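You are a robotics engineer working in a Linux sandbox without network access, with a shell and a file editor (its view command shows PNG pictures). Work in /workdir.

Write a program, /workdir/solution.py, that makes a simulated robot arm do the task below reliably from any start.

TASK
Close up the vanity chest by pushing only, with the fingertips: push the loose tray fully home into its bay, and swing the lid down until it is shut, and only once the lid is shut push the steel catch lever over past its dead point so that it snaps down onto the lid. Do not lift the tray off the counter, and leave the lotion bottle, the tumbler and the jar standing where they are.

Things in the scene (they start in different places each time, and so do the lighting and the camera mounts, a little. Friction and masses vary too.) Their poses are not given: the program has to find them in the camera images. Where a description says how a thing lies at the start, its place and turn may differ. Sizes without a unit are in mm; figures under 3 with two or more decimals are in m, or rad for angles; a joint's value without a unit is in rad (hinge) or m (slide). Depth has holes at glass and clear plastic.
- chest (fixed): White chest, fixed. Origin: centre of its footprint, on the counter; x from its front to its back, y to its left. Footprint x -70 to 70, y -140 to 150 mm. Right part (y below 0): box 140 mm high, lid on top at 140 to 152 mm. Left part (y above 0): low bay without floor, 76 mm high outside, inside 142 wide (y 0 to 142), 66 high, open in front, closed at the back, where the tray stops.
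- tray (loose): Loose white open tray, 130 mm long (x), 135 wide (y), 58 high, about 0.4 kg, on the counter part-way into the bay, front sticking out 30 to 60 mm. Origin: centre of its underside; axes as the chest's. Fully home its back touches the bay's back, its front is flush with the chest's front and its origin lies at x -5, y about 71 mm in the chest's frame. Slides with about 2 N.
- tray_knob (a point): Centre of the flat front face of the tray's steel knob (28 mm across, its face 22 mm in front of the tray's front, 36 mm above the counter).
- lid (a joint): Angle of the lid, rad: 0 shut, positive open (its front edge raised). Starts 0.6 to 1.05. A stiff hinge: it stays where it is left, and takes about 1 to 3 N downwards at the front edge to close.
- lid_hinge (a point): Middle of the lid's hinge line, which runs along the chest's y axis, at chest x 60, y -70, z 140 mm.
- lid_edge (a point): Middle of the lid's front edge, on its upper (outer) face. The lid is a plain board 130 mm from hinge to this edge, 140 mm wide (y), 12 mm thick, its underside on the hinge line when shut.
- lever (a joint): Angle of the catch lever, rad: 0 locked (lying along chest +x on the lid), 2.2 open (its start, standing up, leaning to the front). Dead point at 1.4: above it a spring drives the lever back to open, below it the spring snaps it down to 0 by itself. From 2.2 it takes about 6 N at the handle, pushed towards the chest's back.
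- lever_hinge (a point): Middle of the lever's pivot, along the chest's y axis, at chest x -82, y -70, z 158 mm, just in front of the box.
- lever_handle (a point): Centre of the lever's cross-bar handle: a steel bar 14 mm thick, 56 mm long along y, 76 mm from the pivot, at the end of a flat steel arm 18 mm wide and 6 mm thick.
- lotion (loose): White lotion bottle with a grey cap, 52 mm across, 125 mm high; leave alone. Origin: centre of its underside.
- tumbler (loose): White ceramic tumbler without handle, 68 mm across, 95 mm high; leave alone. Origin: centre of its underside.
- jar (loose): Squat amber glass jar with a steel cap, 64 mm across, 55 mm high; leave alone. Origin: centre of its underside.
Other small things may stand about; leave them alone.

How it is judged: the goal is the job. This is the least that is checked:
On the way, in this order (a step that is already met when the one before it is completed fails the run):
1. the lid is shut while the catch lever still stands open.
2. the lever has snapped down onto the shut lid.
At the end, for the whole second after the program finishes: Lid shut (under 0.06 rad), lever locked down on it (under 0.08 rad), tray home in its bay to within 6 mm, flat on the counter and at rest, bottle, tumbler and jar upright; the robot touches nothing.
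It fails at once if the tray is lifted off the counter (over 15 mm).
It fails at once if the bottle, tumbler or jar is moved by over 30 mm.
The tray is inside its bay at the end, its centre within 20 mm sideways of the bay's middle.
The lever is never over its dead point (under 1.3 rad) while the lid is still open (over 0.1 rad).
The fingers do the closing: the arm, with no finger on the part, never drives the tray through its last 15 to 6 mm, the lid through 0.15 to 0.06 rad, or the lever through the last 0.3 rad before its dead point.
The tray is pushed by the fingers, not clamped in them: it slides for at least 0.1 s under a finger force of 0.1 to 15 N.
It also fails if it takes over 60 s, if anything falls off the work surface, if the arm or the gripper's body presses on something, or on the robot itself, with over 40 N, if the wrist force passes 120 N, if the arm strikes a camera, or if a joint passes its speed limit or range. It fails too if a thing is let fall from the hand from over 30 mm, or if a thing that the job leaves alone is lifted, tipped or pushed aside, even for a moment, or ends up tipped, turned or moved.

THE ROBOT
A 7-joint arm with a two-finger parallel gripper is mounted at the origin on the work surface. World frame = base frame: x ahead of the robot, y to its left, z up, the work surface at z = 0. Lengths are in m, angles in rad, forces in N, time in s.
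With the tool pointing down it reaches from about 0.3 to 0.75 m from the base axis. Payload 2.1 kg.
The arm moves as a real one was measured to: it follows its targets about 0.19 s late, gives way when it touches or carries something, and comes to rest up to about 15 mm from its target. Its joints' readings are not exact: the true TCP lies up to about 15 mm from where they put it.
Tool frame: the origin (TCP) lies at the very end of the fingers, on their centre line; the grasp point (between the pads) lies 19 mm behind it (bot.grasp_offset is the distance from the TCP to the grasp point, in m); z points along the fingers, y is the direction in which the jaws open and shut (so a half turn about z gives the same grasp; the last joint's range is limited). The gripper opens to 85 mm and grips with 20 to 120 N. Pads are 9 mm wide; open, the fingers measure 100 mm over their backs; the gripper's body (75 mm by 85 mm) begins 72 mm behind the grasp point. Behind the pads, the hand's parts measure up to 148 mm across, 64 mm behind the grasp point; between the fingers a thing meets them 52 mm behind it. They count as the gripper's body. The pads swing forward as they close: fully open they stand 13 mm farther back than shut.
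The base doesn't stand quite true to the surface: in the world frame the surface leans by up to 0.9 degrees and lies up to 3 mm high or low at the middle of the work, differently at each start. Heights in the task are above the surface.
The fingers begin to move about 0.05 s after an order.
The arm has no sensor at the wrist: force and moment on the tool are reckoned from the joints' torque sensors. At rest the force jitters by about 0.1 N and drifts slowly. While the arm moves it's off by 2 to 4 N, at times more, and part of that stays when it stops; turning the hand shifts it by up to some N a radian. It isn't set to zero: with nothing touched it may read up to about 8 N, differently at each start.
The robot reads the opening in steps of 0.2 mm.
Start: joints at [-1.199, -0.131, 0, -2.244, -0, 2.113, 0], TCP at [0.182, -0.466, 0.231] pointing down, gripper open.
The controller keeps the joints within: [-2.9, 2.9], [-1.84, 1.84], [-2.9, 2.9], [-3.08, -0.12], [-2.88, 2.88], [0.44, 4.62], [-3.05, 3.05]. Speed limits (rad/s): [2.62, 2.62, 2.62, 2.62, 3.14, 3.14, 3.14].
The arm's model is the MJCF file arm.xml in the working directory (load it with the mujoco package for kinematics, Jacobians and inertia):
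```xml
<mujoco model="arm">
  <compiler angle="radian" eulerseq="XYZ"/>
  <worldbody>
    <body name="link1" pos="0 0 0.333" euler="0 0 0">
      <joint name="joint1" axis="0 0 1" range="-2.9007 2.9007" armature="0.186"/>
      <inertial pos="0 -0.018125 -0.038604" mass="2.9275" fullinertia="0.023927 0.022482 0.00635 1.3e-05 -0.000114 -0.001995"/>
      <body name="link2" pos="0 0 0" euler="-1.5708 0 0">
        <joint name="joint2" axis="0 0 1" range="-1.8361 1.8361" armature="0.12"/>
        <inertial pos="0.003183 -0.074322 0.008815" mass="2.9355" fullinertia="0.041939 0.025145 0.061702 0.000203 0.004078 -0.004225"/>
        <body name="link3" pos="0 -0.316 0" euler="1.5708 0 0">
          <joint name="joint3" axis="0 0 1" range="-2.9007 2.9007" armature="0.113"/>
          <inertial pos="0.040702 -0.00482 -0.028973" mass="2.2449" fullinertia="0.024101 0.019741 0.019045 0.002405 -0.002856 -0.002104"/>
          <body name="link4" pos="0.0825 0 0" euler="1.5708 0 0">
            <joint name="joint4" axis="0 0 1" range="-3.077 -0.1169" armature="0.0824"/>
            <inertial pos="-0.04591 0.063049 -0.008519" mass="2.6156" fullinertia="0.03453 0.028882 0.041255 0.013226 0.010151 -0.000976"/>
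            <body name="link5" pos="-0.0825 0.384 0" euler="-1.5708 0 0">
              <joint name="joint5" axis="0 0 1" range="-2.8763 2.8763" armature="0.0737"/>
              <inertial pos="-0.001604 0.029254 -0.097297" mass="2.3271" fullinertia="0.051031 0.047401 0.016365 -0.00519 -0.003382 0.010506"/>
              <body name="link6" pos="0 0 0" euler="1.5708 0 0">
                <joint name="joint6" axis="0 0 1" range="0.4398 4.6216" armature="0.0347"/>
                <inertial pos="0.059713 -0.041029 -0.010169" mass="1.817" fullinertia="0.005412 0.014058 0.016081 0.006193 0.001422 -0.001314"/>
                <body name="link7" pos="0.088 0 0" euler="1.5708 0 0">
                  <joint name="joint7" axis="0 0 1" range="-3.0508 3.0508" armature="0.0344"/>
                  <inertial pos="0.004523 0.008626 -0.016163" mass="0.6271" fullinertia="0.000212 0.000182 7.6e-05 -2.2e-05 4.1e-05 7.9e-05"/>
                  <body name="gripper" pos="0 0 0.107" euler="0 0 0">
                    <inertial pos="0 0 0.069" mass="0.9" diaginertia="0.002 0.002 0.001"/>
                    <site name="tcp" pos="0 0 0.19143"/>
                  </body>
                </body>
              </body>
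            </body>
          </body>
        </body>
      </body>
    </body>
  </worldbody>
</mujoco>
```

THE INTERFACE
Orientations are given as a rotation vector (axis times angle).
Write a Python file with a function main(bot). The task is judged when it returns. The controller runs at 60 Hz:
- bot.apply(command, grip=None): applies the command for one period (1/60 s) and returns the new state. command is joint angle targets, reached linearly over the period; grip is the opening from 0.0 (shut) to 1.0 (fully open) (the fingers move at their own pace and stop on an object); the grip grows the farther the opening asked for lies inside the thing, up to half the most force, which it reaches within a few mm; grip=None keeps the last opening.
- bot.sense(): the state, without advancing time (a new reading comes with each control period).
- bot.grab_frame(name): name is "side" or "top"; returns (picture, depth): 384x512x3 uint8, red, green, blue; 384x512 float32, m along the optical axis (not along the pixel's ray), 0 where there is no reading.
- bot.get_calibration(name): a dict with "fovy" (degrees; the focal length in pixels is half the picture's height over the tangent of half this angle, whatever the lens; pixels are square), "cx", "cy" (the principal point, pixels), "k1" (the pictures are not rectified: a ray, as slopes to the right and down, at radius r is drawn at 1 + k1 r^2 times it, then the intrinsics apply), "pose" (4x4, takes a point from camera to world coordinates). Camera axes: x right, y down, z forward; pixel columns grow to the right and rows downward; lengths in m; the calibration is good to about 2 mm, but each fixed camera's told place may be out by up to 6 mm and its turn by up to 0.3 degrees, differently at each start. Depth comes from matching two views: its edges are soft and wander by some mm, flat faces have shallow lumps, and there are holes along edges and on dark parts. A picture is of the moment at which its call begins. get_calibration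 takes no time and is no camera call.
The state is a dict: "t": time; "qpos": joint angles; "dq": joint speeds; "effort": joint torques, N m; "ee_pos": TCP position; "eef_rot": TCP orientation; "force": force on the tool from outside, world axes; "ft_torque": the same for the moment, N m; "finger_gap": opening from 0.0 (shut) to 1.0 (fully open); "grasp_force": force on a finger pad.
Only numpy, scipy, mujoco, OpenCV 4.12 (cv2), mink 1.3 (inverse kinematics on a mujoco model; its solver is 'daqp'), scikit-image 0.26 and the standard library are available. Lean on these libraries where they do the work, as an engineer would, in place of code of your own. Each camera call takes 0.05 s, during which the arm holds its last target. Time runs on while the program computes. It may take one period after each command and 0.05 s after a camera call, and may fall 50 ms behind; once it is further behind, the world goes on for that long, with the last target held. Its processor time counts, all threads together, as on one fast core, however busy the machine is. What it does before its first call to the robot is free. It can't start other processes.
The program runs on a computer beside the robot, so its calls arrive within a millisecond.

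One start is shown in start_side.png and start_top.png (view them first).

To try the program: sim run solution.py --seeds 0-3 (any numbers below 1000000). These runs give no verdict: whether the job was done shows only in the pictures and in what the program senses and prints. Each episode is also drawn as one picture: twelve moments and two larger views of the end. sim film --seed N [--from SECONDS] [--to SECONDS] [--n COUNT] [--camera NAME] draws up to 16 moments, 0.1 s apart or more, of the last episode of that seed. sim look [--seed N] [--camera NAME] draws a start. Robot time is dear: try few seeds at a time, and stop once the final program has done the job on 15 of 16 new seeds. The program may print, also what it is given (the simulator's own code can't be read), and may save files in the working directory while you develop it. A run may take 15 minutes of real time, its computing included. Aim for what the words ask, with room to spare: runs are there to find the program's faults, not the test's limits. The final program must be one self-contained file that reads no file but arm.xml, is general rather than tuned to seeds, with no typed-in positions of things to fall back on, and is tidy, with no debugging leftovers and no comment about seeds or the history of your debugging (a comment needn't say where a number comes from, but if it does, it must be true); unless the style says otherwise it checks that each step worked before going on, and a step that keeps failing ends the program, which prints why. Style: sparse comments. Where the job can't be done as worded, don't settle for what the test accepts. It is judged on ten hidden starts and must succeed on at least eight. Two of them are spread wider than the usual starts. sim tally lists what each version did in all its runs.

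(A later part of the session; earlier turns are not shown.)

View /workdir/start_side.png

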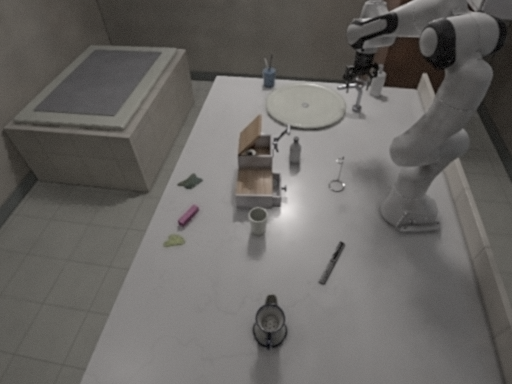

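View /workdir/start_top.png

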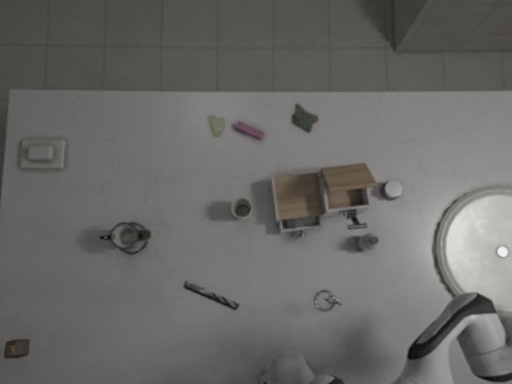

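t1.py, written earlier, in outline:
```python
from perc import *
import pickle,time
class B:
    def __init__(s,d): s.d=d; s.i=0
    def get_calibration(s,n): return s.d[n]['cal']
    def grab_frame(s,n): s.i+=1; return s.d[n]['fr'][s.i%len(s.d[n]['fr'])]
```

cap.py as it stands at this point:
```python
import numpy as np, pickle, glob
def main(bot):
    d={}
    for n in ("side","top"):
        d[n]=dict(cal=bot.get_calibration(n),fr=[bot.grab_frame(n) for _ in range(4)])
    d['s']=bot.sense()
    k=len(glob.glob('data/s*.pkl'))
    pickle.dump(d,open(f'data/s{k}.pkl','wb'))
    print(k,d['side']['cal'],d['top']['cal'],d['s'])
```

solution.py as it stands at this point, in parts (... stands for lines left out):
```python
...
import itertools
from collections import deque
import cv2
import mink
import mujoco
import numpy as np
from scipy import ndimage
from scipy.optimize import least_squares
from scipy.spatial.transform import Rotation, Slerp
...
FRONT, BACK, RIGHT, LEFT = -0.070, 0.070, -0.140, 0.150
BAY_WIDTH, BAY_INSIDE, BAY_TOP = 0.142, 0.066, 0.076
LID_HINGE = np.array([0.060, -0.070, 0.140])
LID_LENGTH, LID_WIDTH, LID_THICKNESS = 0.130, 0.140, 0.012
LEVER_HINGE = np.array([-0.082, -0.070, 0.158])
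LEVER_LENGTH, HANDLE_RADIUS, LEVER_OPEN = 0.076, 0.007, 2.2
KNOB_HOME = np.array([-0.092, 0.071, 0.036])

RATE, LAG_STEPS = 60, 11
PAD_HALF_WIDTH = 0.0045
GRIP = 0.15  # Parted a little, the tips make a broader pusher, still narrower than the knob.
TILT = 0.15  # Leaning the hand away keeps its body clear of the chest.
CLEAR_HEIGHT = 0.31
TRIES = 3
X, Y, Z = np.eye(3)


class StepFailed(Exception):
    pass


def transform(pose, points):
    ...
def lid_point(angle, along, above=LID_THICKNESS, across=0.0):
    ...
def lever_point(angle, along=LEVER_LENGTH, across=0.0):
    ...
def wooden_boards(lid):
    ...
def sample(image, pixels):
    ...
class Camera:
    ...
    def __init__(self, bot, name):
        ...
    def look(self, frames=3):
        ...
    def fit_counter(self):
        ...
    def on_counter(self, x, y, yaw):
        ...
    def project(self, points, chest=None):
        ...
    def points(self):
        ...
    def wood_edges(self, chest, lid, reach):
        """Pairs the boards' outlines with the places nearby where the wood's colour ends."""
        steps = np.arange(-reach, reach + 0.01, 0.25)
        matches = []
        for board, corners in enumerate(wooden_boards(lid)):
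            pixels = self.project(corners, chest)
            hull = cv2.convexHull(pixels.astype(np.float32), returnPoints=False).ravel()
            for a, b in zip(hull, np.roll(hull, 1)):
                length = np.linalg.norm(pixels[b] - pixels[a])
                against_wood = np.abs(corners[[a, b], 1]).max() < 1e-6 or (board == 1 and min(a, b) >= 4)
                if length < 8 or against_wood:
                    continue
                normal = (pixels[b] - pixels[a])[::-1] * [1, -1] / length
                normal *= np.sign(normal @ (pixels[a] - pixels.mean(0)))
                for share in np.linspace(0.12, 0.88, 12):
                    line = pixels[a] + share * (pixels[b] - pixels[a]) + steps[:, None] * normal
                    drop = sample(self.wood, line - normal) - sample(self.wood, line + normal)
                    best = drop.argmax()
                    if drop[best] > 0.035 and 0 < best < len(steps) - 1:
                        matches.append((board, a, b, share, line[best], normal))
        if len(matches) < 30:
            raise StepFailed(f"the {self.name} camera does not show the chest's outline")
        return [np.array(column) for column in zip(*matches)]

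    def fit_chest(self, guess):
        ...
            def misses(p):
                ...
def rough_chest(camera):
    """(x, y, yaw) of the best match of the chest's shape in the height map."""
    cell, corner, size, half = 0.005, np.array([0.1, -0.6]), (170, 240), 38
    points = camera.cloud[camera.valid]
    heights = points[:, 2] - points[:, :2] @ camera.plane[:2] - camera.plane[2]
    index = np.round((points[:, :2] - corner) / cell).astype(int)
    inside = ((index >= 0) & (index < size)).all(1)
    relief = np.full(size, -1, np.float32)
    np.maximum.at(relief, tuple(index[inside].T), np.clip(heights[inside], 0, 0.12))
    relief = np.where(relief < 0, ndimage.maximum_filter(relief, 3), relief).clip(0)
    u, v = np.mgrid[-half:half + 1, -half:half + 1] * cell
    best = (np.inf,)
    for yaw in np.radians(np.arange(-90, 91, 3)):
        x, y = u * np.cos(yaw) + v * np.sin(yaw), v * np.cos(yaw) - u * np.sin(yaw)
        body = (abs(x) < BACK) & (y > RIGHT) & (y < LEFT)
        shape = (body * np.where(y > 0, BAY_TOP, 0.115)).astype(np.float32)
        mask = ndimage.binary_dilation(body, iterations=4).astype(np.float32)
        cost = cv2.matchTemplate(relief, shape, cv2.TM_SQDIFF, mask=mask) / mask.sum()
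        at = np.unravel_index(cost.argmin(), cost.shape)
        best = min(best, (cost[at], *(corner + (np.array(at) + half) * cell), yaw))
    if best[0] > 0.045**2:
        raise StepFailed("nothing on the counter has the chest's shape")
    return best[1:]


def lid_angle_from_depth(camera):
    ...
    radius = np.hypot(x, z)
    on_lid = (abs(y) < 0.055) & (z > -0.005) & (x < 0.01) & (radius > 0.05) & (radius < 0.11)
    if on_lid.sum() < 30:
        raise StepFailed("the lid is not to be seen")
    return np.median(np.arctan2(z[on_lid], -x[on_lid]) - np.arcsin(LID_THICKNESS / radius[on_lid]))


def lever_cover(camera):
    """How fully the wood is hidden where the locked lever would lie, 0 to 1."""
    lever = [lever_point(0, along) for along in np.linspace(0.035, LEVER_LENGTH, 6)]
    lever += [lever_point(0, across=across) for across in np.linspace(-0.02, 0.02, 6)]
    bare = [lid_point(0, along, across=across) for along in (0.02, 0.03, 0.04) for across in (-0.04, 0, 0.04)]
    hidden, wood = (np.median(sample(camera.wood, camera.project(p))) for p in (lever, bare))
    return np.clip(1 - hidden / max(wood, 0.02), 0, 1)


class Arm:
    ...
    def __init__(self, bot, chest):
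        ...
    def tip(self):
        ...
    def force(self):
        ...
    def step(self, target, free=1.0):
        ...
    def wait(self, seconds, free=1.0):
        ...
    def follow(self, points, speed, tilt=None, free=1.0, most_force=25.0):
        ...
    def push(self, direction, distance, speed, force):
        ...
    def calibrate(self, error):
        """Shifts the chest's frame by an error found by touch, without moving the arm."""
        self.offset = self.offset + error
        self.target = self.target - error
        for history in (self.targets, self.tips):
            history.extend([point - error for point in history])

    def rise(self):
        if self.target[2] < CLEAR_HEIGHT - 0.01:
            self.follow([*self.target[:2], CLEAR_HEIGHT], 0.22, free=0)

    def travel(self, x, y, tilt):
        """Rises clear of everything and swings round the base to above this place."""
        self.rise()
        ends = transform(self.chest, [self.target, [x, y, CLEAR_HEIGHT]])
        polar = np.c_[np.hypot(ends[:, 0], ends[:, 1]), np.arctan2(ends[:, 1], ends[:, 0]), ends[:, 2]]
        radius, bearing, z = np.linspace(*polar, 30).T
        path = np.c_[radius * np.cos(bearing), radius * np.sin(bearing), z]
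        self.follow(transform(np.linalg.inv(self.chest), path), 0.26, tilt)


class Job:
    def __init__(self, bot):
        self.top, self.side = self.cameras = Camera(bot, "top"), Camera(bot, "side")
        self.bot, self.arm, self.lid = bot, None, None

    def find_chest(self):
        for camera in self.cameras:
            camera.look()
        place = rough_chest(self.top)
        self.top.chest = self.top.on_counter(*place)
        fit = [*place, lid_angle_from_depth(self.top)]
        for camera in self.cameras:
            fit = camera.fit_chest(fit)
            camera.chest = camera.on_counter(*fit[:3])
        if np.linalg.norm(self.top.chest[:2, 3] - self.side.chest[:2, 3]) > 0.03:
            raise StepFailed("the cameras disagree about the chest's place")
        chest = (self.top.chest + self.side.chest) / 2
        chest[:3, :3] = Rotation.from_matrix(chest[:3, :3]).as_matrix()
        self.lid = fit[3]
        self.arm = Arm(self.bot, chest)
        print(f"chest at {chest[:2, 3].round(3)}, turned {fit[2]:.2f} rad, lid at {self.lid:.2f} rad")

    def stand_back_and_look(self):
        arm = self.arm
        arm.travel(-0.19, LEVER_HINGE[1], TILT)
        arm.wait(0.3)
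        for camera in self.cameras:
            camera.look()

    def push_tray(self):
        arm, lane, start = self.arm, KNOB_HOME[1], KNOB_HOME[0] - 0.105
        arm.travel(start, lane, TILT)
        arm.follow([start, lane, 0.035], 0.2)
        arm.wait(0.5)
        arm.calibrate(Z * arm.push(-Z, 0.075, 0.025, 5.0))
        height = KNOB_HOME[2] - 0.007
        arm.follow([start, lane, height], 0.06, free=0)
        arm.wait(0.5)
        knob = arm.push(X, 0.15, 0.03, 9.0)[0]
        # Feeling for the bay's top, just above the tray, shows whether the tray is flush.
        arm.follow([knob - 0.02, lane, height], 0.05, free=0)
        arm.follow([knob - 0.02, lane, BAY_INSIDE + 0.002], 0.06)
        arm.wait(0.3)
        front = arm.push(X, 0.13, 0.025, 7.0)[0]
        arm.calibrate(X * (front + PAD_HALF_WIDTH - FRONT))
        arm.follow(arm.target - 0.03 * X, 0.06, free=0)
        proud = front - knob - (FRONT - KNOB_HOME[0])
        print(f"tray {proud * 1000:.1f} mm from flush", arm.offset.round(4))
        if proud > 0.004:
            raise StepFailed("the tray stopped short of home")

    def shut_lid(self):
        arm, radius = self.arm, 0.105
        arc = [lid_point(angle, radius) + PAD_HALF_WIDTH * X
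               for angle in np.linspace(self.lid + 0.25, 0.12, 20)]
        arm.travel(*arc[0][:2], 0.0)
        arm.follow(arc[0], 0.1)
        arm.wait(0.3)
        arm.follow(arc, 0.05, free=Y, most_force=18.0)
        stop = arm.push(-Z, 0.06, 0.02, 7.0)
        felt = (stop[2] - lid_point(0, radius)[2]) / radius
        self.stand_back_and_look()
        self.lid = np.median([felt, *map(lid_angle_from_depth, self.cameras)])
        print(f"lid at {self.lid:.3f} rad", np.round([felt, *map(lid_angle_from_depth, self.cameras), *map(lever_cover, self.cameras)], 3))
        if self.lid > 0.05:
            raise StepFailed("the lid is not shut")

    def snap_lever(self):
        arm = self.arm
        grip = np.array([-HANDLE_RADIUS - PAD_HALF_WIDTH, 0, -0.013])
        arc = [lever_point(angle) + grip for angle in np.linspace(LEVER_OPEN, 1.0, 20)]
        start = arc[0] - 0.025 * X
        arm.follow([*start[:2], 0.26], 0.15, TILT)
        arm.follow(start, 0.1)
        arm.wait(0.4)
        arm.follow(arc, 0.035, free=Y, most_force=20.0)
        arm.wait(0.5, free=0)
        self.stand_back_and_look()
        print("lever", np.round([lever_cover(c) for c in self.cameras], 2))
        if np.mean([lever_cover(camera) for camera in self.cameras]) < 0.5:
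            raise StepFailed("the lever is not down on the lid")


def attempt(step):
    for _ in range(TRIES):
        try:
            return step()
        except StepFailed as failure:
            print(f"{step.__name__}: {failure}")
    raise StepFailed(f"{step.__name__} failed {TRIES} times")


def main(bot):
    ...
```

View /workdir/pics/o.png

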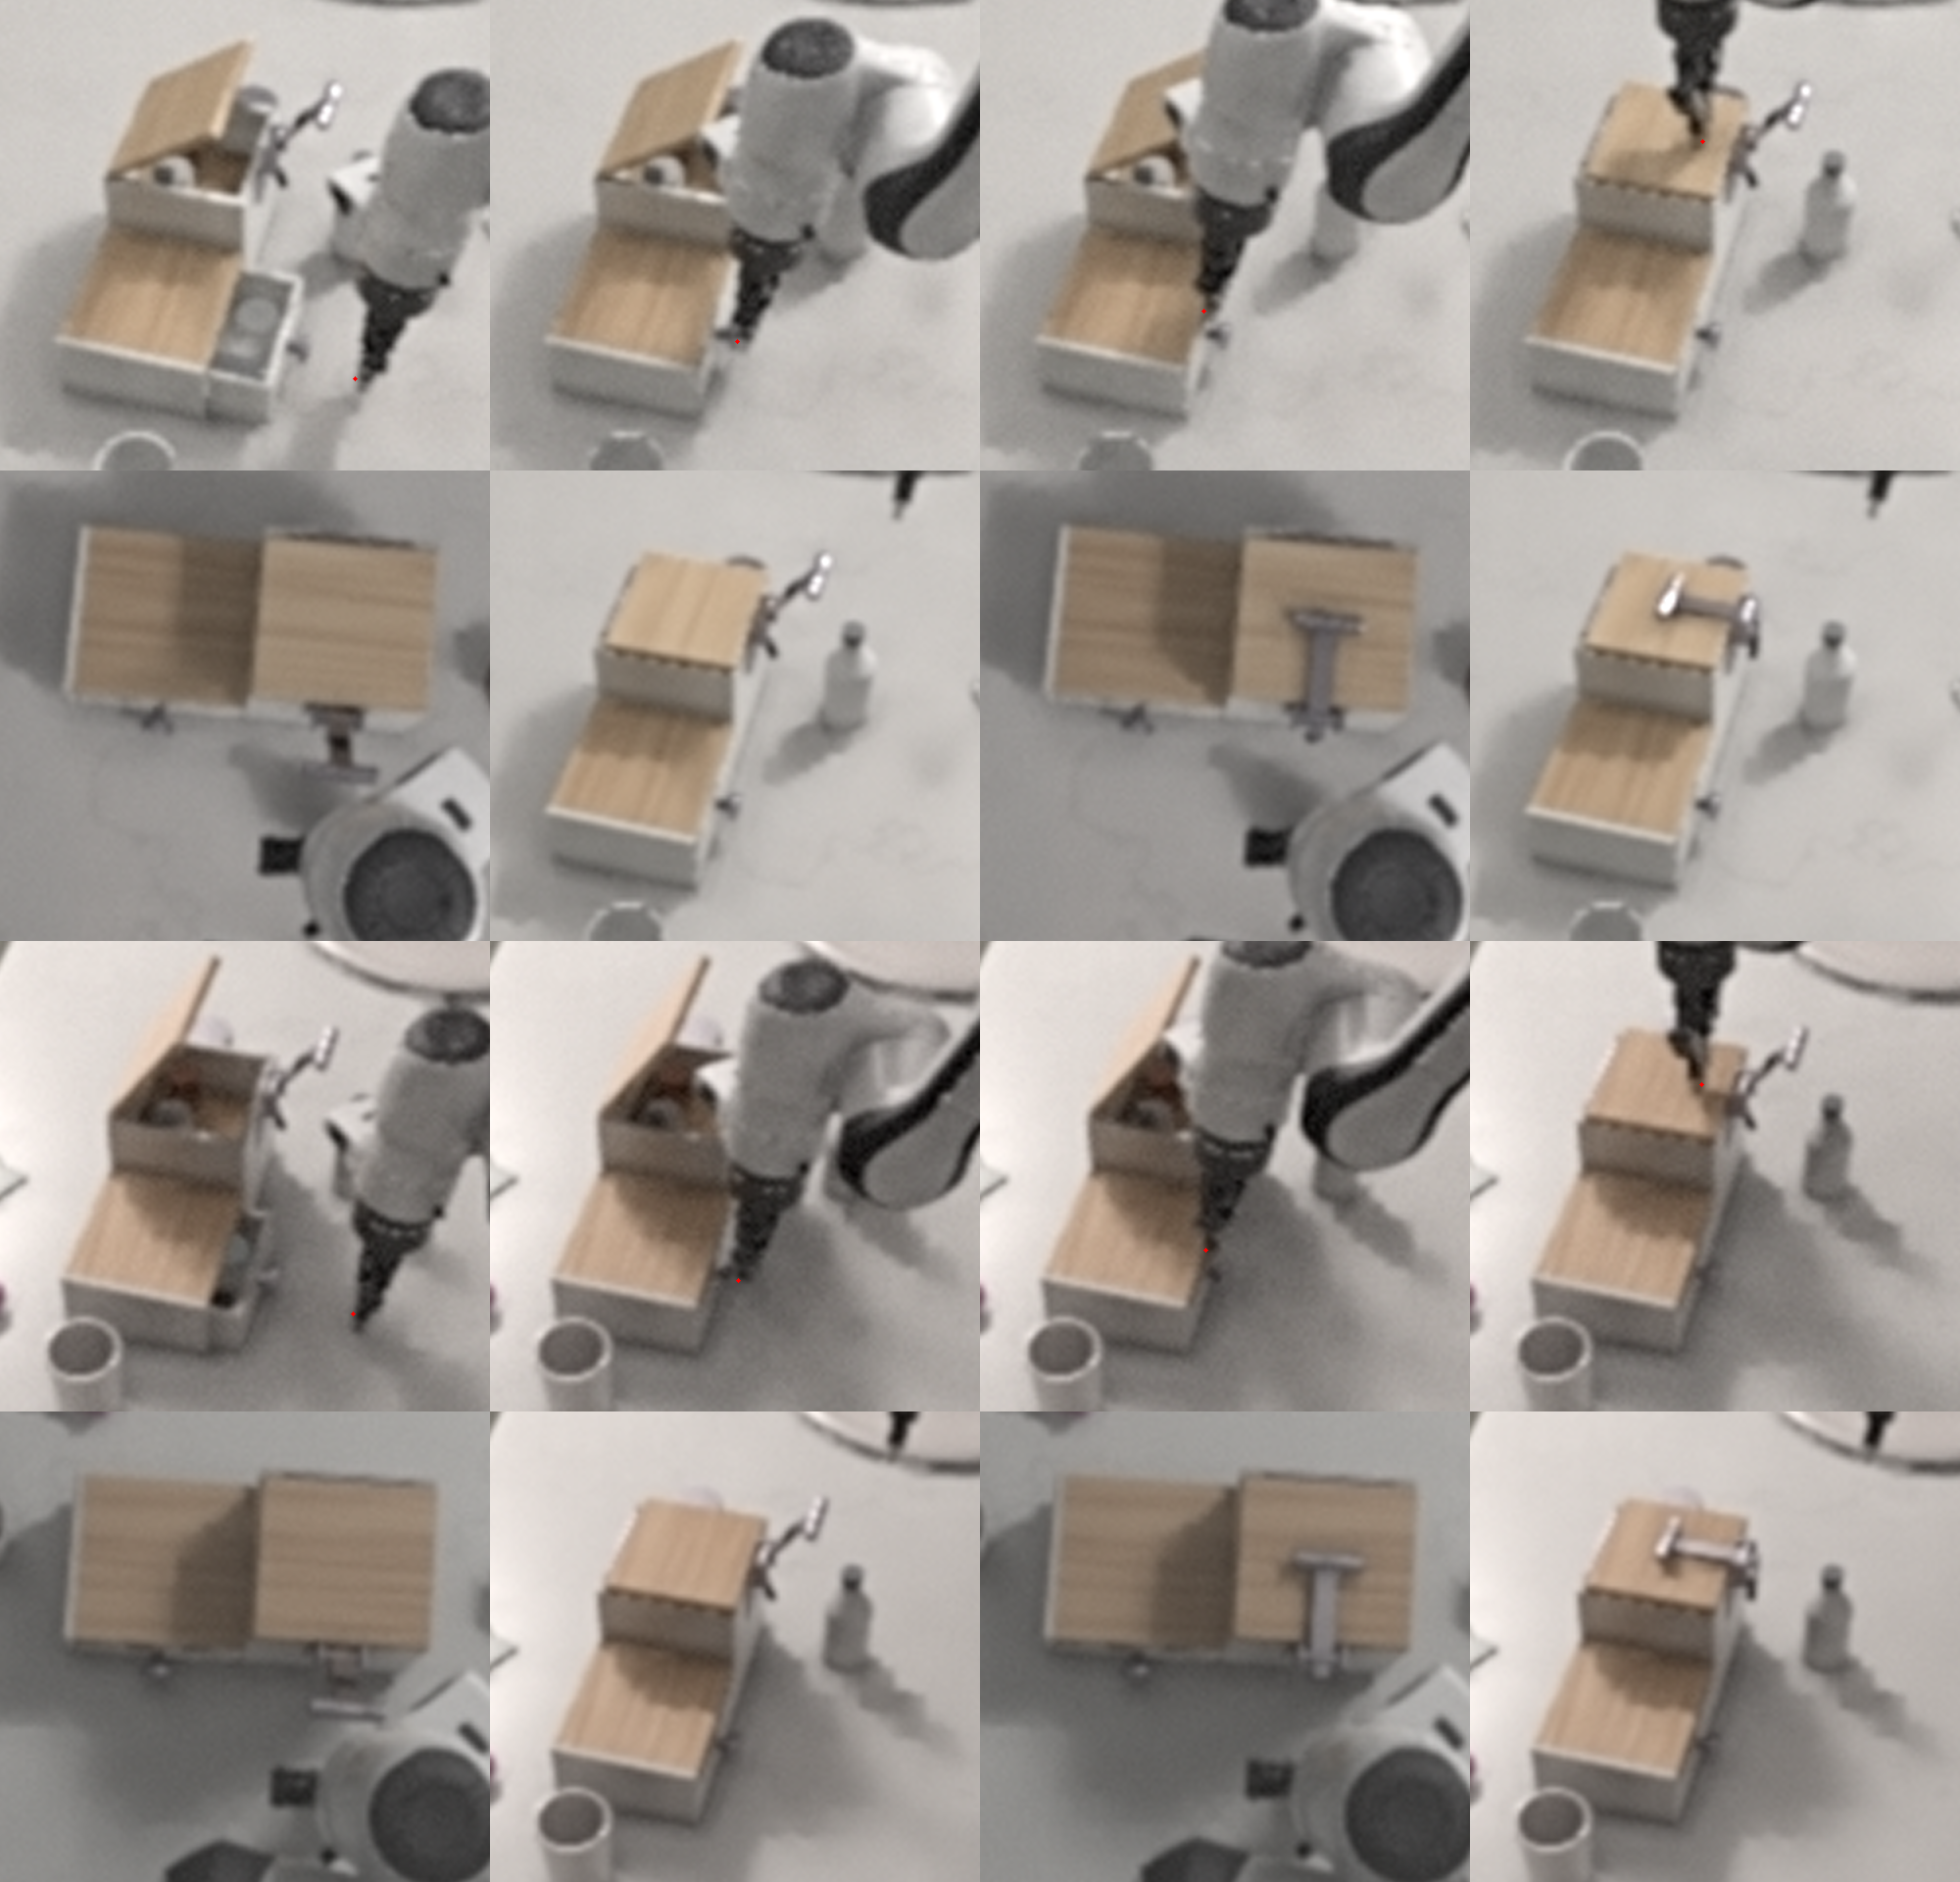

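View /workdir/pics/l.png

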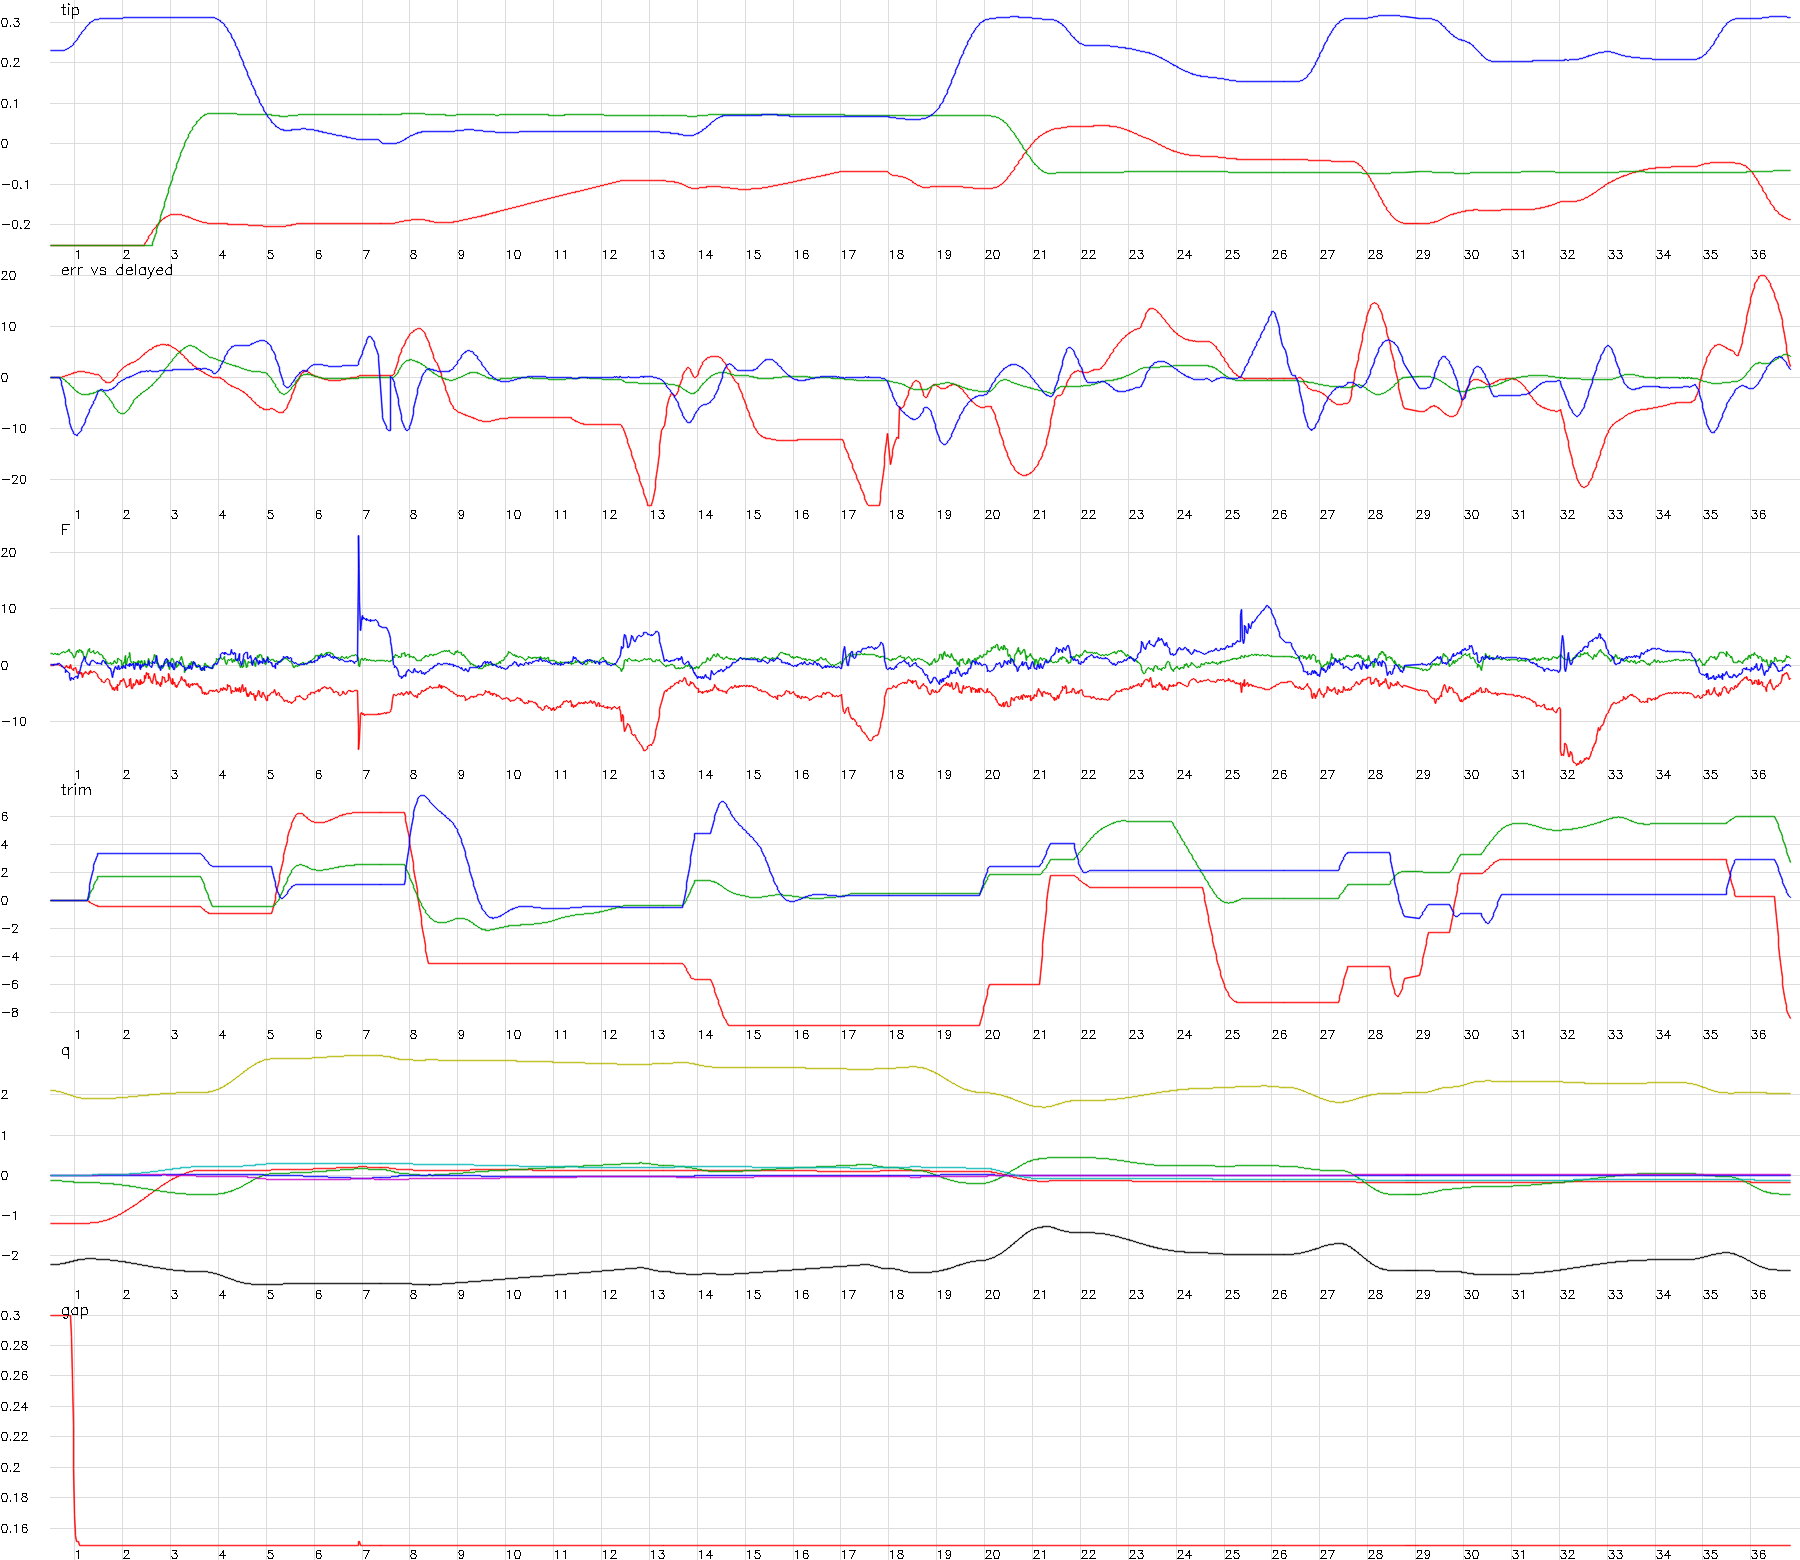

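```bash
cd /workdir; python - <<'E'
s=open('solution.py').read()
s=s.replace("len(matches) < 30","len(matches) < 24").replace("np.array([0.1, -0.6]), (170, 240)","np.array([0.1, -0.65]), (180, 260)")
s=s.replace('''without moving the arm."""
''','''without moving the arm."""
        if np.linalg.norm(self.offset + error) > 0.04:
            raise StepFailed("touch and sight disagree")
''')
s=s[:s.index('class Job:')]+'''class Job:
    def __init__(self, bot):
        self.top, self.side = self.cameras = Camera(bot, "top"), Camera(bot, "side")
        self.bot, self.arm, self.lid = bot, None, None

    def find_chest(self):
        for camera in self.cameras:
            camera.look()
        place = rough_chest(self.top)
        self.top.chest = self.top.on_counter(*place)
        fit = [*place, lid_angle_from_depth(self.top)]
        for camera in self.cameras:
            fit = camera.fit_chest(fit)
            camera.chest = camera.on_counter(*fit[:3])
        if np.linalg.norm(self.top.chest[:2, 3] - self.side.chest[:2, 3]) > 0.035:
            raise StepFailed("the cameras disagree about the chest's place")
        if lane_blocked(self.top):
            raise StepFailed("something stands in front of the tray")
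        chest = (self.top.chest + self.side.chest) / 2
        chest[:3, :3] = Rotation.from_matrix(chest[:3, :3]).as_matrix()
        self.lid = fit[3]
        self.arm = Arm(self.bot, chest)
        print(f"Chest at {chest[:2, 3].round(3)} m, turned {fit[2]:.2f} rad, lid at {self.lid:.2f} rad.")

    def stand_back_and_look(self):
        self.arm.travel(LEVER_HINGE[0] - 0.11, LEVER_HINGE[1], TILT)
        self.arm.wait(0.3)
        for camera in self.cameras:
            camera.look()

    def push_tray(self):
        arm, lane, height = self.arm, KNOB_HOME[1], KNOB_HOME[2] - 0.007
        arm.travel(LANE_START, lane, TILT)
        arm.follow([LANE_START, lane, 0.04], 0.2)
        arm.wait(0.5)
        arm.calibrate(Z * arm.push(-Z, 0.085, 0.022, 5.0))
        arm.follow([LANE_START, lane, height], 0.06, free=0)
        arm.wait(0.5)
        stop = arm.push(X, 0.17, 0.03, 9.0)[0]
        # Feeling for the bay's front edge, just above the tray, shows whether the tray is flush.
        arm.follow([stop - 0.02, lane, height], 0.05, free=0)
        arm.follow([stop - 0.02, lane, BAY_INSIDE + 0.002], 0.06)
        arm.wait(0.3)
        front = arm.push(X, 0.14, 0.025, 7.0)[0]
        arm.follow(arm.target - 0.03 * X, 0.06, free=0)
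        arm.calibrate(X * (front + PAD_HALF_WIDTH - FRONT))
        knob_length = FRONT - KNOB_HOME[0]
        on_knob = front - stop > knob_length / 2
        proud = front - stop - on_knob * knob_length
        print(f"Tray pushed by its {'knob' if on_knob else 'front'}, {proud * 1000:.1f} mm from flush.")
        if abs(proud) > 0.004:
            raise StepFailed("the tray is not home")

    def shut_lid(self):
        arm, radius = self.arm, 0.105
        arc = [lid_point(angle, radius) + PAD_HALF_WIDTH * X
               for angle in np.linspace(self.lid + 0.25, 0.12, 20)]
        arm.travel(*arc[0][:2], 0.0)
        arm.follow(arc[0], 0.1)
        arm.wait(0.3)
        arm.follow(arc, 0.05, free=Y, most_force=18.0)
        stop = arm.push(-Z, 0.07, 0.02, 7.0)
        felt = (stop[2] - lid_point(0, radius)[2]) / radius
        self.stand_back_and_look()
        self.lid = np.median([felt, *map(lid_angle_from_depth, self.cameras)])
        print(f"Lid at {self.lid:.3f} rad.")
        if self.lid > 0.05:
            raise StepFailed("the lid is not shut")

    def snap_lever(self):
        arm = self.arm
        behind_handle = np.array([-HANDLE_RADIUS - PAD_HALF_WIDTH, 0, -0.013])
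        arc = [lever_point(angle) + behind_handle for angle in np.linspace(LEVER_OPEN, LEVER_TRIPPED, 20)]
        start = arc[0] - 0.025 * X
        arm.travel(*start[:2], TILT)
        arm.follow(start, 0.1)
        arm.wait(0.4)
        arm.follow(arc, 0.035, free=Y)
        arm.wait(0.5, free=0)
        self.stand_back_and_look()
        cover = np.mean([lever_cover(camera) for camera in self.cameras])
        print(f"Lever covers {cover:.0%} of its place on the lid.")
        if cover < 0.5:
            raise StepFailed("the lever is not down on the lid")


'''+s[s.index('def attempt'):]
s=s.replace("behind_handle","tip_from_handle").replace("""        arc = [lever_point(angle) + tip_from_handle for angle in np.linspace(LEVER_OPEN, LEVER_TRIPPED, 20)]""","""        arc = [lever_point(angle) + tip_from_handle
               for angle in np.linspace(LEVER_OPEN, LEVER_TRIPPED, 20)]""")
s=s.replace("CLEAR_HEIGHT = 0.31\n","CLEAR_HEIGHT = 0.31\nLANE_START = KNOB_HOME[0] - 0.105\nLEVER_TRIPPED = 1.0  # Well past the dead point, since the arm gives way.\n")
s=s.replace('''def lever_cover''','''def lane_blocked(camera):
    x, y, z = (camera.points() - [LANE_START, KNOB_HOME[1], 0]).T
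    return np.count_nonzero((abs(x + 0.01) < 0.025) & (abs(y) < 0.045) & (z > 0.025) & (z < 0.25)) > 15


def lever_cover''')
s=s.replace('''    def travel(self, x, y, tilt):
        """Rises clear of everything and swings round the base to above this place."""
        self.rise()
''','''    def travel(self, x, y, tilt):
        """Rises clear of everything and swings round the base to above this place."""
        if self.target[2] < CLEAR_HEIGHT - 0.01:
            self.follow([*self.target[:2], CLEAR_HEIGHT], 0.22, free=0)
''').replace('''    def rise(self):
        if self.target[2] < CLEAR_HEIGHT - 0.01:
            self.follow([*self.target[:2], CLEAR_HEIGHT], 0.22, free=0)

''','')
open('solution.py','w').write(s)
E
cat solution.py; python - <<'E'
import solution as S,pickle,numpy as np,cv2
from t1 import B
mt=cv2.matchTemplate
for k in range(8):
    C=[]
    def f(a,b,m,mask): r=mt(a,b,m,mask=mask); C.append(r/mask.sum()); return r
    cv2.matchTemplate=f
    t=S.Camera(B(pickle.load(open(f'data/s{k}.pkl','rb'))),'top'); t.look(); g=S.rough_chest(t); t.chest=t.on_counter(*g)
    c=np.sqrt(np.min(C,0)); i,j=np.unravel_index(c.argmin(),c.shape); best=c.min(); c[max(i-25,0):i+25,max(j-25,0):j+25]=1
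    print(np.round(g,3),round(best,3),round(c.min(),3),S.lane_blocked(t))
E
```

```text
"""Closes the vanity chest with the fingertips: tray, then lid, then catch lever."""
import itertools
from collections import deque

import cv2
import mink
import mujoco
import numpy as np
from scipy import ndimage
from scipy.optimize import least_squares
from scipy.spatial.transform import Rotation, Slerp

# The chest in its own frame, m.
FRONT, BACK, RIGHT, LEFT = -0.070, 0.070, -0.140, 0.150
BAY_WIDTH, BAY_INSIDE, BAY_TOP = 0.142, 0.066, 0.076
LID_HINGE = np.array([0.060, -0.070, 0.140])
LID_LENGTH, LID_WIDTH, LID_THICKNESS = 0.130, 0.140, 0.012
LEVER_HINGE = np.array([-0.082, -0.070, 0.158])
LEVER_LENGTH, HANDLE_RADIUS, LEVER_OPEN = 0.076, 0.007, 2.2
KNOB_HOME = np.array([-0.092, 0.071, 0.036])

RATE, LAG_STEPS = 60, 11
PAD_HALF_WIDTH = 0.0045
GRIP = 0.15  # Parted a little, the tips make a broader pusher, still narrower than the knob.
TILT = 0.15  # Leaning the hand away keeps its body clear of the chest.
CLEAR_HEIGHT = 0.31
LANE_START = KNOB_HOME[0] - 0.105
LEVER_TRIPPED = 1.0  # Well past the dead point, since the arm gives way.
TRIES = 3
X, Y, Z = np.eye(3)


class StepFailed(Exception):
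    pass


def transform(pose, points):
    return np.asarray(points) @ pose[:3, :3].T + pose[:3, 3]


def lid_point(angle, along, above=LID_THICKNESS, across=0.0):
    c, s = np.cos(angle), np.sin(angle)
    return LID_HINGE + [above * s - along * c, across, along * s + above * c]


def lever_point(angle, along=LEVER_LENGTH, across=0.0):
    return LEVER_HINGE + [along * np.cos(angle), across, along * np.sin(angle)]


def wooden_boards(lid):
    """Corners of the bay's top, less what its walls hide, and of the lid."""
    bay = [*itertools.product((FRONT, BACK), (0, BAY_WIDTH), [BAY_TOP]),
           *itertools.product((FRONT, 0), (0, BAY_WIDTH - 0.02), [BAY_INSIDE])]
    sides = itertools.product((0, LID_LENGTH), (0, LID_THICKNESS), (-LID_WIDTH / 2, LID_WIDTH / 2))
    return np.array([bay, [lid_point(lid, *corner) for corner in sides]])


def sample(image, pixels):
    return ndimage.map_coordinates(image, [pixels[..., 1], pixels[..., 0]], order=1, mode="nearest")


class Camera:
    """A fixed camera. It keeps its own pose of the chest, so that its mounting error cancels."""

    def __init__(self, bot, name):
        self.bot, self.name = bot, name
        cal = bot.get_calibration(name)
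        self.pose = np.array(cal["pose"])
        self.from_world = np.linalg.inv(self.pose)
        self.focal = 192 / np.tan(np.radians(cal["fovy"]) / 2)
        self.centre, self.k1 = np.array([cal["cx"], cal["cy"]]), cal["k1"]
        drawn = (np.dstack(np.meshgrid(np.arange(512), np.arange(384))) - self.centre) / self.focal
        slopes = drawn
        for _ in range(6):
            slopes = drawn / (1 + self.k1 * (slopes**2).sum(-1, keepdims=True))
        self.rays = np.dstack([slopes, np.ones((384, 512))])
        self.plane = self.white = self.chest = None

    def look(self, frames=3):
        pictures, depths = zip(*(self.bot.grab_frame(self.name) for _ in range(frames)))
        self.picture = np.mean(pictures, axis=0)
        readings = np.count_nonzero(depths, axis=0)
        depth = np.sum(depths, axis=0) / np.maximum(readings, 1)
        self.valid = readings > frames / 2
        self.cloud = transform(self.pose, self.rays * depth[..., None])
        if self.plane is None:
            self.fit_counter()
        balanced = self.picture / self.white
        self.wood = balanced[..., 0] - balanced[..., 2]

    def fit_counter(self):
        x, y, z = np.moveaxis(self.cloud, -1, 0)
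        counter = self.valid & (abs(x - 0.5) < 0.25) & (abs(y) < 0.4) & (abs(z) < 0.03)
        points = self.cloud[counter][::7]
        design = np.c_[points[:, :2], np.ones(len(points))]
        self.plane = least_squares(lambda c: design @ c - points[:, 2], np.zeros(3),
                                   loss="cauchy", f_scale=0.004).x
        self.white = np.median(self.picture[counter], axis=0)

    def on_counter(self, x, y, yaw):
        up = np.array([-self.plane[0], -self.plane[1], 1.0])
        up /= np.linalg.norm(up)
        left = np.cross(up, [np.cos(yaw), np.sin(yaw), 0])
        left /= np.linalg.norm(left)
        pose = np.eye(4)
        pose[:3] = np.c_[np.cross(left, up), left, up, [x, y, self.plane @ [x, y, 1]]]
        return pose

    def project(self, points, chest=None):
        p = transform(self.from_world @ (self.chest if chest is None else chest), points)
        slopes = p[..., :2] / p[..., 2:]
        return self.centre + self.focal * slopes * (1 + self.k1 * (slopes**2).sum(-1, keepdims=True))

    def points(self):
        return transform(np.linalg.inv(self.chest), self.cloud[self.valid])

    def wood_edges(self, chest, lid, reach):
        """Pairs the boards' outlines with the places nearby where the wood's colour ends."""
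        steps = np.arange(-reach, reach + 0.01, 0.25)
        matches = []
        for board, corners in enumerate(wooden_boards(lid)):
            pixels = self.project(corners, chest)
            hull = cv2.convexHull(pixels.astype(np.float32), returnPoints=False).ravel()
            for a, b in zip(hull, np.roll(hull, 1)):
                length = np.linalg.norm(pixels[b] - pixels[a])
                against_wood = np.abs(corners[[a, b], 1]).max() < 1e-6 or (board == 1 and min(a, b) >= 4)
                if length < 8 or against_wood:
                    continue
                normal = (pixels[b] - pixels[a])[::-1] * [1, -1] / length
                normal *= np.sign(normal @ (pixels[a] - pixels.mean(0)))
                for share in np.linspace(0.12, 0.88, 12):
                    line = pixels[a] + share * (pixels[b] - pixels[a]) + steps[:, None] * normal
                    drop = sample(self.wood, line - normal) - sample(self.wood, line + normal)
                    best = drop.argmax()
                    if drop[best] > 0.035 and 0 < best < len(steps) - 1:
                        matches.append((board, a, b, share, line[best], normal))
        if len(matches) < 24:
            raise StepFailed(f"the {self.name} camera does not show the chest's outline")
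        return [np.array(column) for column in zip(*matches)]

    def fit_chest(self, guess):
        """Refines (x, y, yaw, lid angle) on the outlines of the wooden boards."""
        fit = np.array(guess, float)
        for reach in (6, 4, 2.5):
            board, a, b, share, seen, normal = self.wood_edges(self.on_counter(*fit[:3]), fit[3], reach)

            def misses(p):
                corners = wooden_boards(p[3])
                points = corners[board, a] + share[:, None] * (corners[board, b] - corners[board, a])
                across = ((self.project(points, self.on_counter(*p[:3])) - seen) * normal).sum(1)
                return np.r_[across, np.full(4, 10 * (p[3] - guess[3]))]

            result = least_squares(misses, fit, loss="soft_l1", f_scale=0.4, x_scale=[1, 1, 8, 8])
            fit = result.x
        return fit


def rough_chest(camera):
    """(x, y, yaw) of the best match of the chest's shape in the height map."""
    cell, corner, size, half = 0.005, np.array([0.1, -0.65]), (180, 260), 38
    points = camera.cloud[camera.valid]
    heights = points[:, 2] - points[:, :2] @ camera.plane[:2] - camera.plane[2]
    index = np.round((points[:, :2] - corner) / cell).astype(int)
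    inside = ((index >= 0) & (index < size)).all(1)
    relief = np.full(size, -1, np.float32)
    np.maximum.at(relief, tuple(index[inside].T), np.clip(heights[inside], 0, 0.12))
    relief = np.where(relief < 0, ndimage.maximum_filter(relief, 3), relief).clip(0)
    u, v = np.mgrid[-half:half + 1, -half:half + 1] * cell
    best = (np.inf,)
    for yaw in np.radians(np.arange(-90, 91, 3)):
        x, y = u * np.cos(yaw) + v * np.sin(yaw), v * np.cos(yaw) - u * np.sin(yaw)
        body = (abs(x) < BACK) & (y > RIGHT) & (y < LEFT)
        shape = (body * np.where(y > 0, BAY_TOP, 0.115)).astype(np.float32)
        mask = ndimage.binary_dilation(body, iterations=4).astype(np.float32)
        cost = cv2.matchTemplate(relief, shape, cv2.TM_SQDIFF, mask=mask) / mask.sum()
        at = np.unravel_index(cost.argmin(), cost.shape)
        best = min(best, (cost[at], *(corner + (np.array(at) + half) * cell), yaw))
    if best[0] > 0.045**2:
        raise StepFailed("nothing on the counter has the chest's shape")
    return best[1:]


def lid_angle_from_depth(camera):
    x, y, z = (camera.points() - LID_HINGE).T
    radius = np.hypot(x, z)
    on_lid = (abs(y) < 0.055) & (z > -0.005) & (x < 0.01) & (radius > 0.05) & (radius < 0.11)
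    if on_lid.sum() < 30:
        raise StepFailed("the lid is not to be seen")
    return np.median(np.arctan2(z[on_lid], -x[on_lid]) - np.arcsin(LID_THICKNESS / radius[on_lid]))


def lane_blocked(camera):
    x, y, z = (camera.points() - [LANE_START, KNOB_HOME[1], 0]).T
    return np.count_nonzero((abs(x + 0.01) < 0.025) & (abs(y) < 0.045) & (z > 0.025) & (z < 0.25)) > 15


def lever_cover(camera):
    """How fully the wood is hidden where the locked lever would lie, 0 to 1."""
    lever = [lever_point(0, along) for along in np.linspace(0.035, LEVER_LENGTH, 6)]
    lever += [lever_point(0, across=across) for across in np.linspace(-0.02, 0.02, 6)]
    bare = [lid_point(0, along, across=across) for along in (0.02, 0.03, 0.04) for across in (-0.04, 0, 0.04)]
    hidden, wood = (np.median(sample(camera.wood, camera.project(p))) for p in (lever, bare))
    return np.clip(1 - hidden / max(wood, 0.02), 0, 1)


class Arm:
    """Moves the fingertips in the chest's frame."""

    def __init__(self, bot, chest):
        self.bot, self.chest = bot, chest
        model = mujoco.MjModel.from_xml_path("arm.xml")
        model.jnt_range[3, 1] = -0.55  # Out of reach, the hand leans before the elbow locks straight.
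        self.config = mink.Configuration(model)
        self.tool = mink.FrameTask("tcp", "site", position_cost=1.0, orientation_cost=0.06)
        self.posture = mink.PostureTask(model, cost=[0, 0, 0.002, 0, 0.002, 0, 0])
        self.posture.set_target(np.zeros(7))
        self.limits = [mink.ConfigurationLimit(model, min_distance_from_limits=0.08),
                       mink.VelocityLimit(model, {f"joint{i}": 1.6 for i in range(1, 8)})]
        self.state = bot.sense()
        self.config.update(self.state["qpos"])
        self.offset = np.zeros(3)  # Where the joints put the tips, less where they are.
        self.trim = np.zeros(3)  # Makes up for the arm's friction and sag.
        self.target, self.rotation = self.tip(), Rotation.from_rotvec(self.state["eef_rot"])
        self.targets = deque([self.target] * LAG_STEPS, LAG_STEPS)
        self.tips = deque([self.target] * LAG_STEPS, LAG_STEPS)
        self.forces = deque([self.state["force"]] * 5, 5)

    def tip(self):
        return (self.state["ee_pos"] - self.chest[:3, 3]) @ self.chest[:3, :3] - self.offset

    def force(self):
        return np.mean(self.forces, axis=0) @ self.chest[:3, :3]

    def step(self, target, free=1.0):
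        """One control period; the trim is updated only along the free axes."""
        if np.linalg.norm(target - self.targets[0]) < 0.012:
            miss = self.targets[0] - self.tip()
            self.trim = np.clip(self.trim + free * miss * 2.5 / RATE, -0.015, 0.015)
        self.target = target
        self.tool.set_target(mink.SE3.from_rotation_and_translation(
            mink.SO3(self.rotation.as_quat(scalar_first=True)),
            transform(self.chest, target + self.offset + self.trim)))
        speed = mink.solve_ik(self.config, [self.tool, self.posture], 1 / RATE, "daqp", 1e-6,
                              limits=self.limits)
        self.config.integrate_inplace(speed, 1 / RATE)
        self.state = self.bot.apply(self.config.q, grip=GRIP)
        self.targets.append(target)
        self.tips.append(self.tip())
        self.forces.append(self.state["force"])

    def wait(self, seconds, free=1.0):
        for _ in range(round(seconds * RATE)):
            self.step(self.target, free)

    def follow(self, points, speed, tilt=None, free=1.0, most_force=25.0):
        """Follows a line through the points, easing in and out."""
        points = np.vstack([self.target, points])
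        along = np.r_[0, np.cumsum(np.linalg.norm(np.diff(points, axis=0), axis=1) + 1e-9)]
        goal = self.rotation
        if tilt is not None:
            goal = Rotation.from_matrix(self.chest[:3, :3]) * Rotation.from_euler("xy", [np.pi, -tilt])
        turn = Slerp([0, 1], Rotation.concatenate([self.rotation, goal]))
        angle = (goal * self.rotation.inv()).magnitude()
        seconds = max(along[-1] / speed, 2.8 * np.sqrt(along[-1]), angle / 0.7, 0.4)
        unloaded = self.force()
        for share in (1 - np.cos(np.linspace(0, np.pi, round(seconds * RATE)))) / 2:
            self.rotation = turn(share)
            self.step(np.array([np.interp(share * along[-1], along, axis) for axis in points.T]), free)
            load = self.force() - unloaded
            if np.linalg.norm(load) > most_force:
                self.target = self.tip() + 0.015 * load / np.linalg.norm(load)
                self.wait(0.5, free=0)
                raise StepFailed("the hand met something in its way")

    def push(self, direction, distance, speed, force):
        """Pushes until the tips stall against this force, eases off, and returns where they stalled."""
        start, unloaded, free = self.target, self.force(), 1 - abs(direction)
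        for travel in np.arange(0, distance, speed / RATE):
            load = (unloaded - self.force()) @ direction
            stalled = (self.tips[-1] - self.tips[0]) @ direction < 0.5 * speed * LAG_STEPS / RATE
            if (load > force and stalled) or load > 2 * force:
                stop = self.tip()
                self.follow(self.target + direction * ((stop - self.target) @ direction), 0.1, free=0)
                return stop
            self.step(start + travel * direction, free * (load < force / 2))
        raise StepFailed("the fingertips met no stop where there should be one")

    def calibrate(self, error):
        """Shifts the chest's frame by an error found by touch, without moving the arm."""
        if np.linalg.norm(self.offset + error) > 0.04:
            raise StepFailed("touch and sight disagree")
        self.offset = self.offset + error
        self.target = self.target - error
        for history in (self.targets, self.tips):
            history.extend([point - error for point in history])

    def travel(self, x, y, tilt):
        """Rises clear of everything and swings round the base to above this place."""
        if self.target[2] < CLEAR_HEIGHT - 0.01:
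            self.follow([*self.target[:2], CLEAR_HEIGHT], 0.22, free=0)
        ends = transform(self.chest, [self.target, [x, y, CLEAR_HEIGHT]])
        polar = np.c_[np.hypot(ends[:, 0], ends[:, 1]), np.arctan2(ends[:, 1], ends[:, 0]), ends[:, 2]]
        radius, bearing, z = np.linspace(*polar, 30).T
        path = np.c_[radius * np.cos(bearing), radius * np.sin(bearing), z]
        self.follow(transform(np.linalg.inv(self.chest), path), 0.26, tilt)


class Job:
    def __init__(self, bot):
        self.top, self.side = self.cameras = Camera(bot, "top"), Camera(bot, "side")
        self.bot, self.arm, self.lid = bot, None, None

    def find_chest(self):
        for camera in self.cameras:
            camera.look()
        place = rough_chest(self.top)
        self.top.chest = self.top.on_counter(*place)
        fit = [*place, lid_angle_from_depth(self.top)]
        for camera in self.cameras:
            fit = camera.fit_chest(fit)
            camera.chest = camera.on_counter(*fit[:3])
        if np.linalg.norm(self.top.chest[:2, 3] - self.side.chest[:2, 3]) > 0.035:
            raise StepFailed("the cameras disagree about the chest's place")
        if lane_blocked(self.top):
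            raise StepFailed("something stands in front of the tray")
        chest = (self.top.chest + self.side.chest) / 2
        chest[:3, :3] = Rotation.from_matrix(chest[:3, :3]).as_matrix()
        self.lid = fit[3]
        self.arm = Arm(self.bot, chest)
        print(f"Chest at {chest[:2, 3].round(3)} m, turned {fit[2]:.2f} rad, lid at {self.lid:.2f} rad.")

    def stand_back_and_look(self):
        self.arm.travel(LEVER_HINGE[0] - 0.11, LEVER_HINGE[1], TILT)
        self.arm.wait(0.3)
        for camera in self.cameras:
            camera.look()

    def push_tray(self):
        arm, lane, height = self.arm, KNOB_HOME[1], KNOB_HOME[2] - 0.007
        arm.travel(LANE_START, lane, TILT)
        arm.follow([LANE_START, lane, 0.04], 0.2)
        arm.wait(0.5)
        arm.calibrate(Z * arm.push(-Z, 0.085, 0.022, 5.0))
        arm.follow([LANE_START, lane, height], 0.06, free=0)
        arm.wait(0.5)
        stop = arm.push(X, 0.17, 0.03, 9.0)[0]
        # Feeling for the bay's front edge, just above the tray, shows whether the tray is flush.
        arm.follow([stop - 0.02, lane, height], 0.05, free=0)
        arm.follow([stop - 0.02, lane, BAY_INSIDE + 0.002], 0.06)
        arm.wait(0.3)
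        front = arm.push(X, 0.14, 0.025, 7.0)[0]
        arm.follow(arm.target - 0.03 * X, 0.06, free=0)
        arm.calibrate(X * (front + PAD_HALF_WIDTH - FRONT))
        knob_length = FRONT - KNOB_HOME[0]
        on_knob = front - stop > knob_length / 2
        proud = front - stop - on_knob * knob_length
        print(f"Tray pushed by its {'knob' if on_knob else 'front'}, {proud * 1000:.1f} mm from flush.")
        if abs(proud) > 0.004:
            raise StepFailed("the tray is not home")

    def shut_lid(self):
        arm, radius = self.arm, 0.105
        arc = [lid_point(angle, radius) + PAD_HALF_WIDTH * X
               for angle in np.linspace(self.lid + 0.25, 0.12, 20)]
        arm.travel(*arc[0][:2], 0.0)
        arm.follow(arc[0], 0.1)
        arm.wait(0.3)
        arm.follow(arc, 0.05, free=Y, most_force=18.0)
        stop = arm.push(-Z, 0.07, 0.02, 7.0)
        felt = (stop[2] - lid_point(0, radius)[2]) / radius
        self.stand_back_and_look()
        self.lid = np.median([felt, *map(lid_angle_from_depth, self.cameras)])
        print(f"Lid at {self.lid:.3f} rad.")
        if self.lid > 0.05:
            raise StepFailed("the lid is not shut")

    def snap_lever(self):
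        arm = self.arm
        tip_from_handle = np.array([-HANDLE_RADIUS - PAD_HALF_WIDTH, 0, -0.013])
        arc = [lever_point(angle) + tip_from_handle
               for angle in np.linspace(LEVER_OPEN, LEVER_TRIPPED, 20)]
        start = arc[0] - 0.025 * X
        arm.travel(*start[:2], TILT)
        arm.follow(start, 0.1)
        arm.wait(0.4)
        arm.follow(arc, 0.035, free=Y)
        arm.wait(0.5, free=0)
        self.stand_back_and_look()
        cover = np.mean([lever_cover(camera) for camera in self.cameras])
        print(f"Lever covers {cover:.0%} of its place on the lid.")
        if cover < 0.5:
            raise StepFailed("the lever is not down on the lid")


def attempt(step):
    for _ in range(TRIES):
        try:
            return step()
        except StepFailed as failure:
            print(f"{step.__name__}: {failure}")
    raise StepFailed(f"{step.__name__} failed {TRIES} times")


def main(bot):
    job = Job(bot)
    try:
        for step in (job.find_chest, job.push_tray, job.shut_lid, job.snap_lever):
            attempt(step)
    except StepFailed as failure:
        print(f"Stopping: {failure}")
        return
    print("The chest is closed.")
[ 0.645 -0.035 -0.262] 0.03 0.052 False
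[0.61  0.05  0.209] 0.033 0.05 False
[ 0.625  0.045 -0.209] 0.032 0.051 False
[0.63  0.06  0.052] 0.03 0.049 False
[ 0.64  -0.105 -0.157] 0.032 0.052 False
[ 0.58   0.02  -0.052] 0.031 0.052 False
[ 0.63  -0.035 -0.052] 0.031 0.049 False
[ 0.605  0.225 -0.105] 0.029 0.051 False
```

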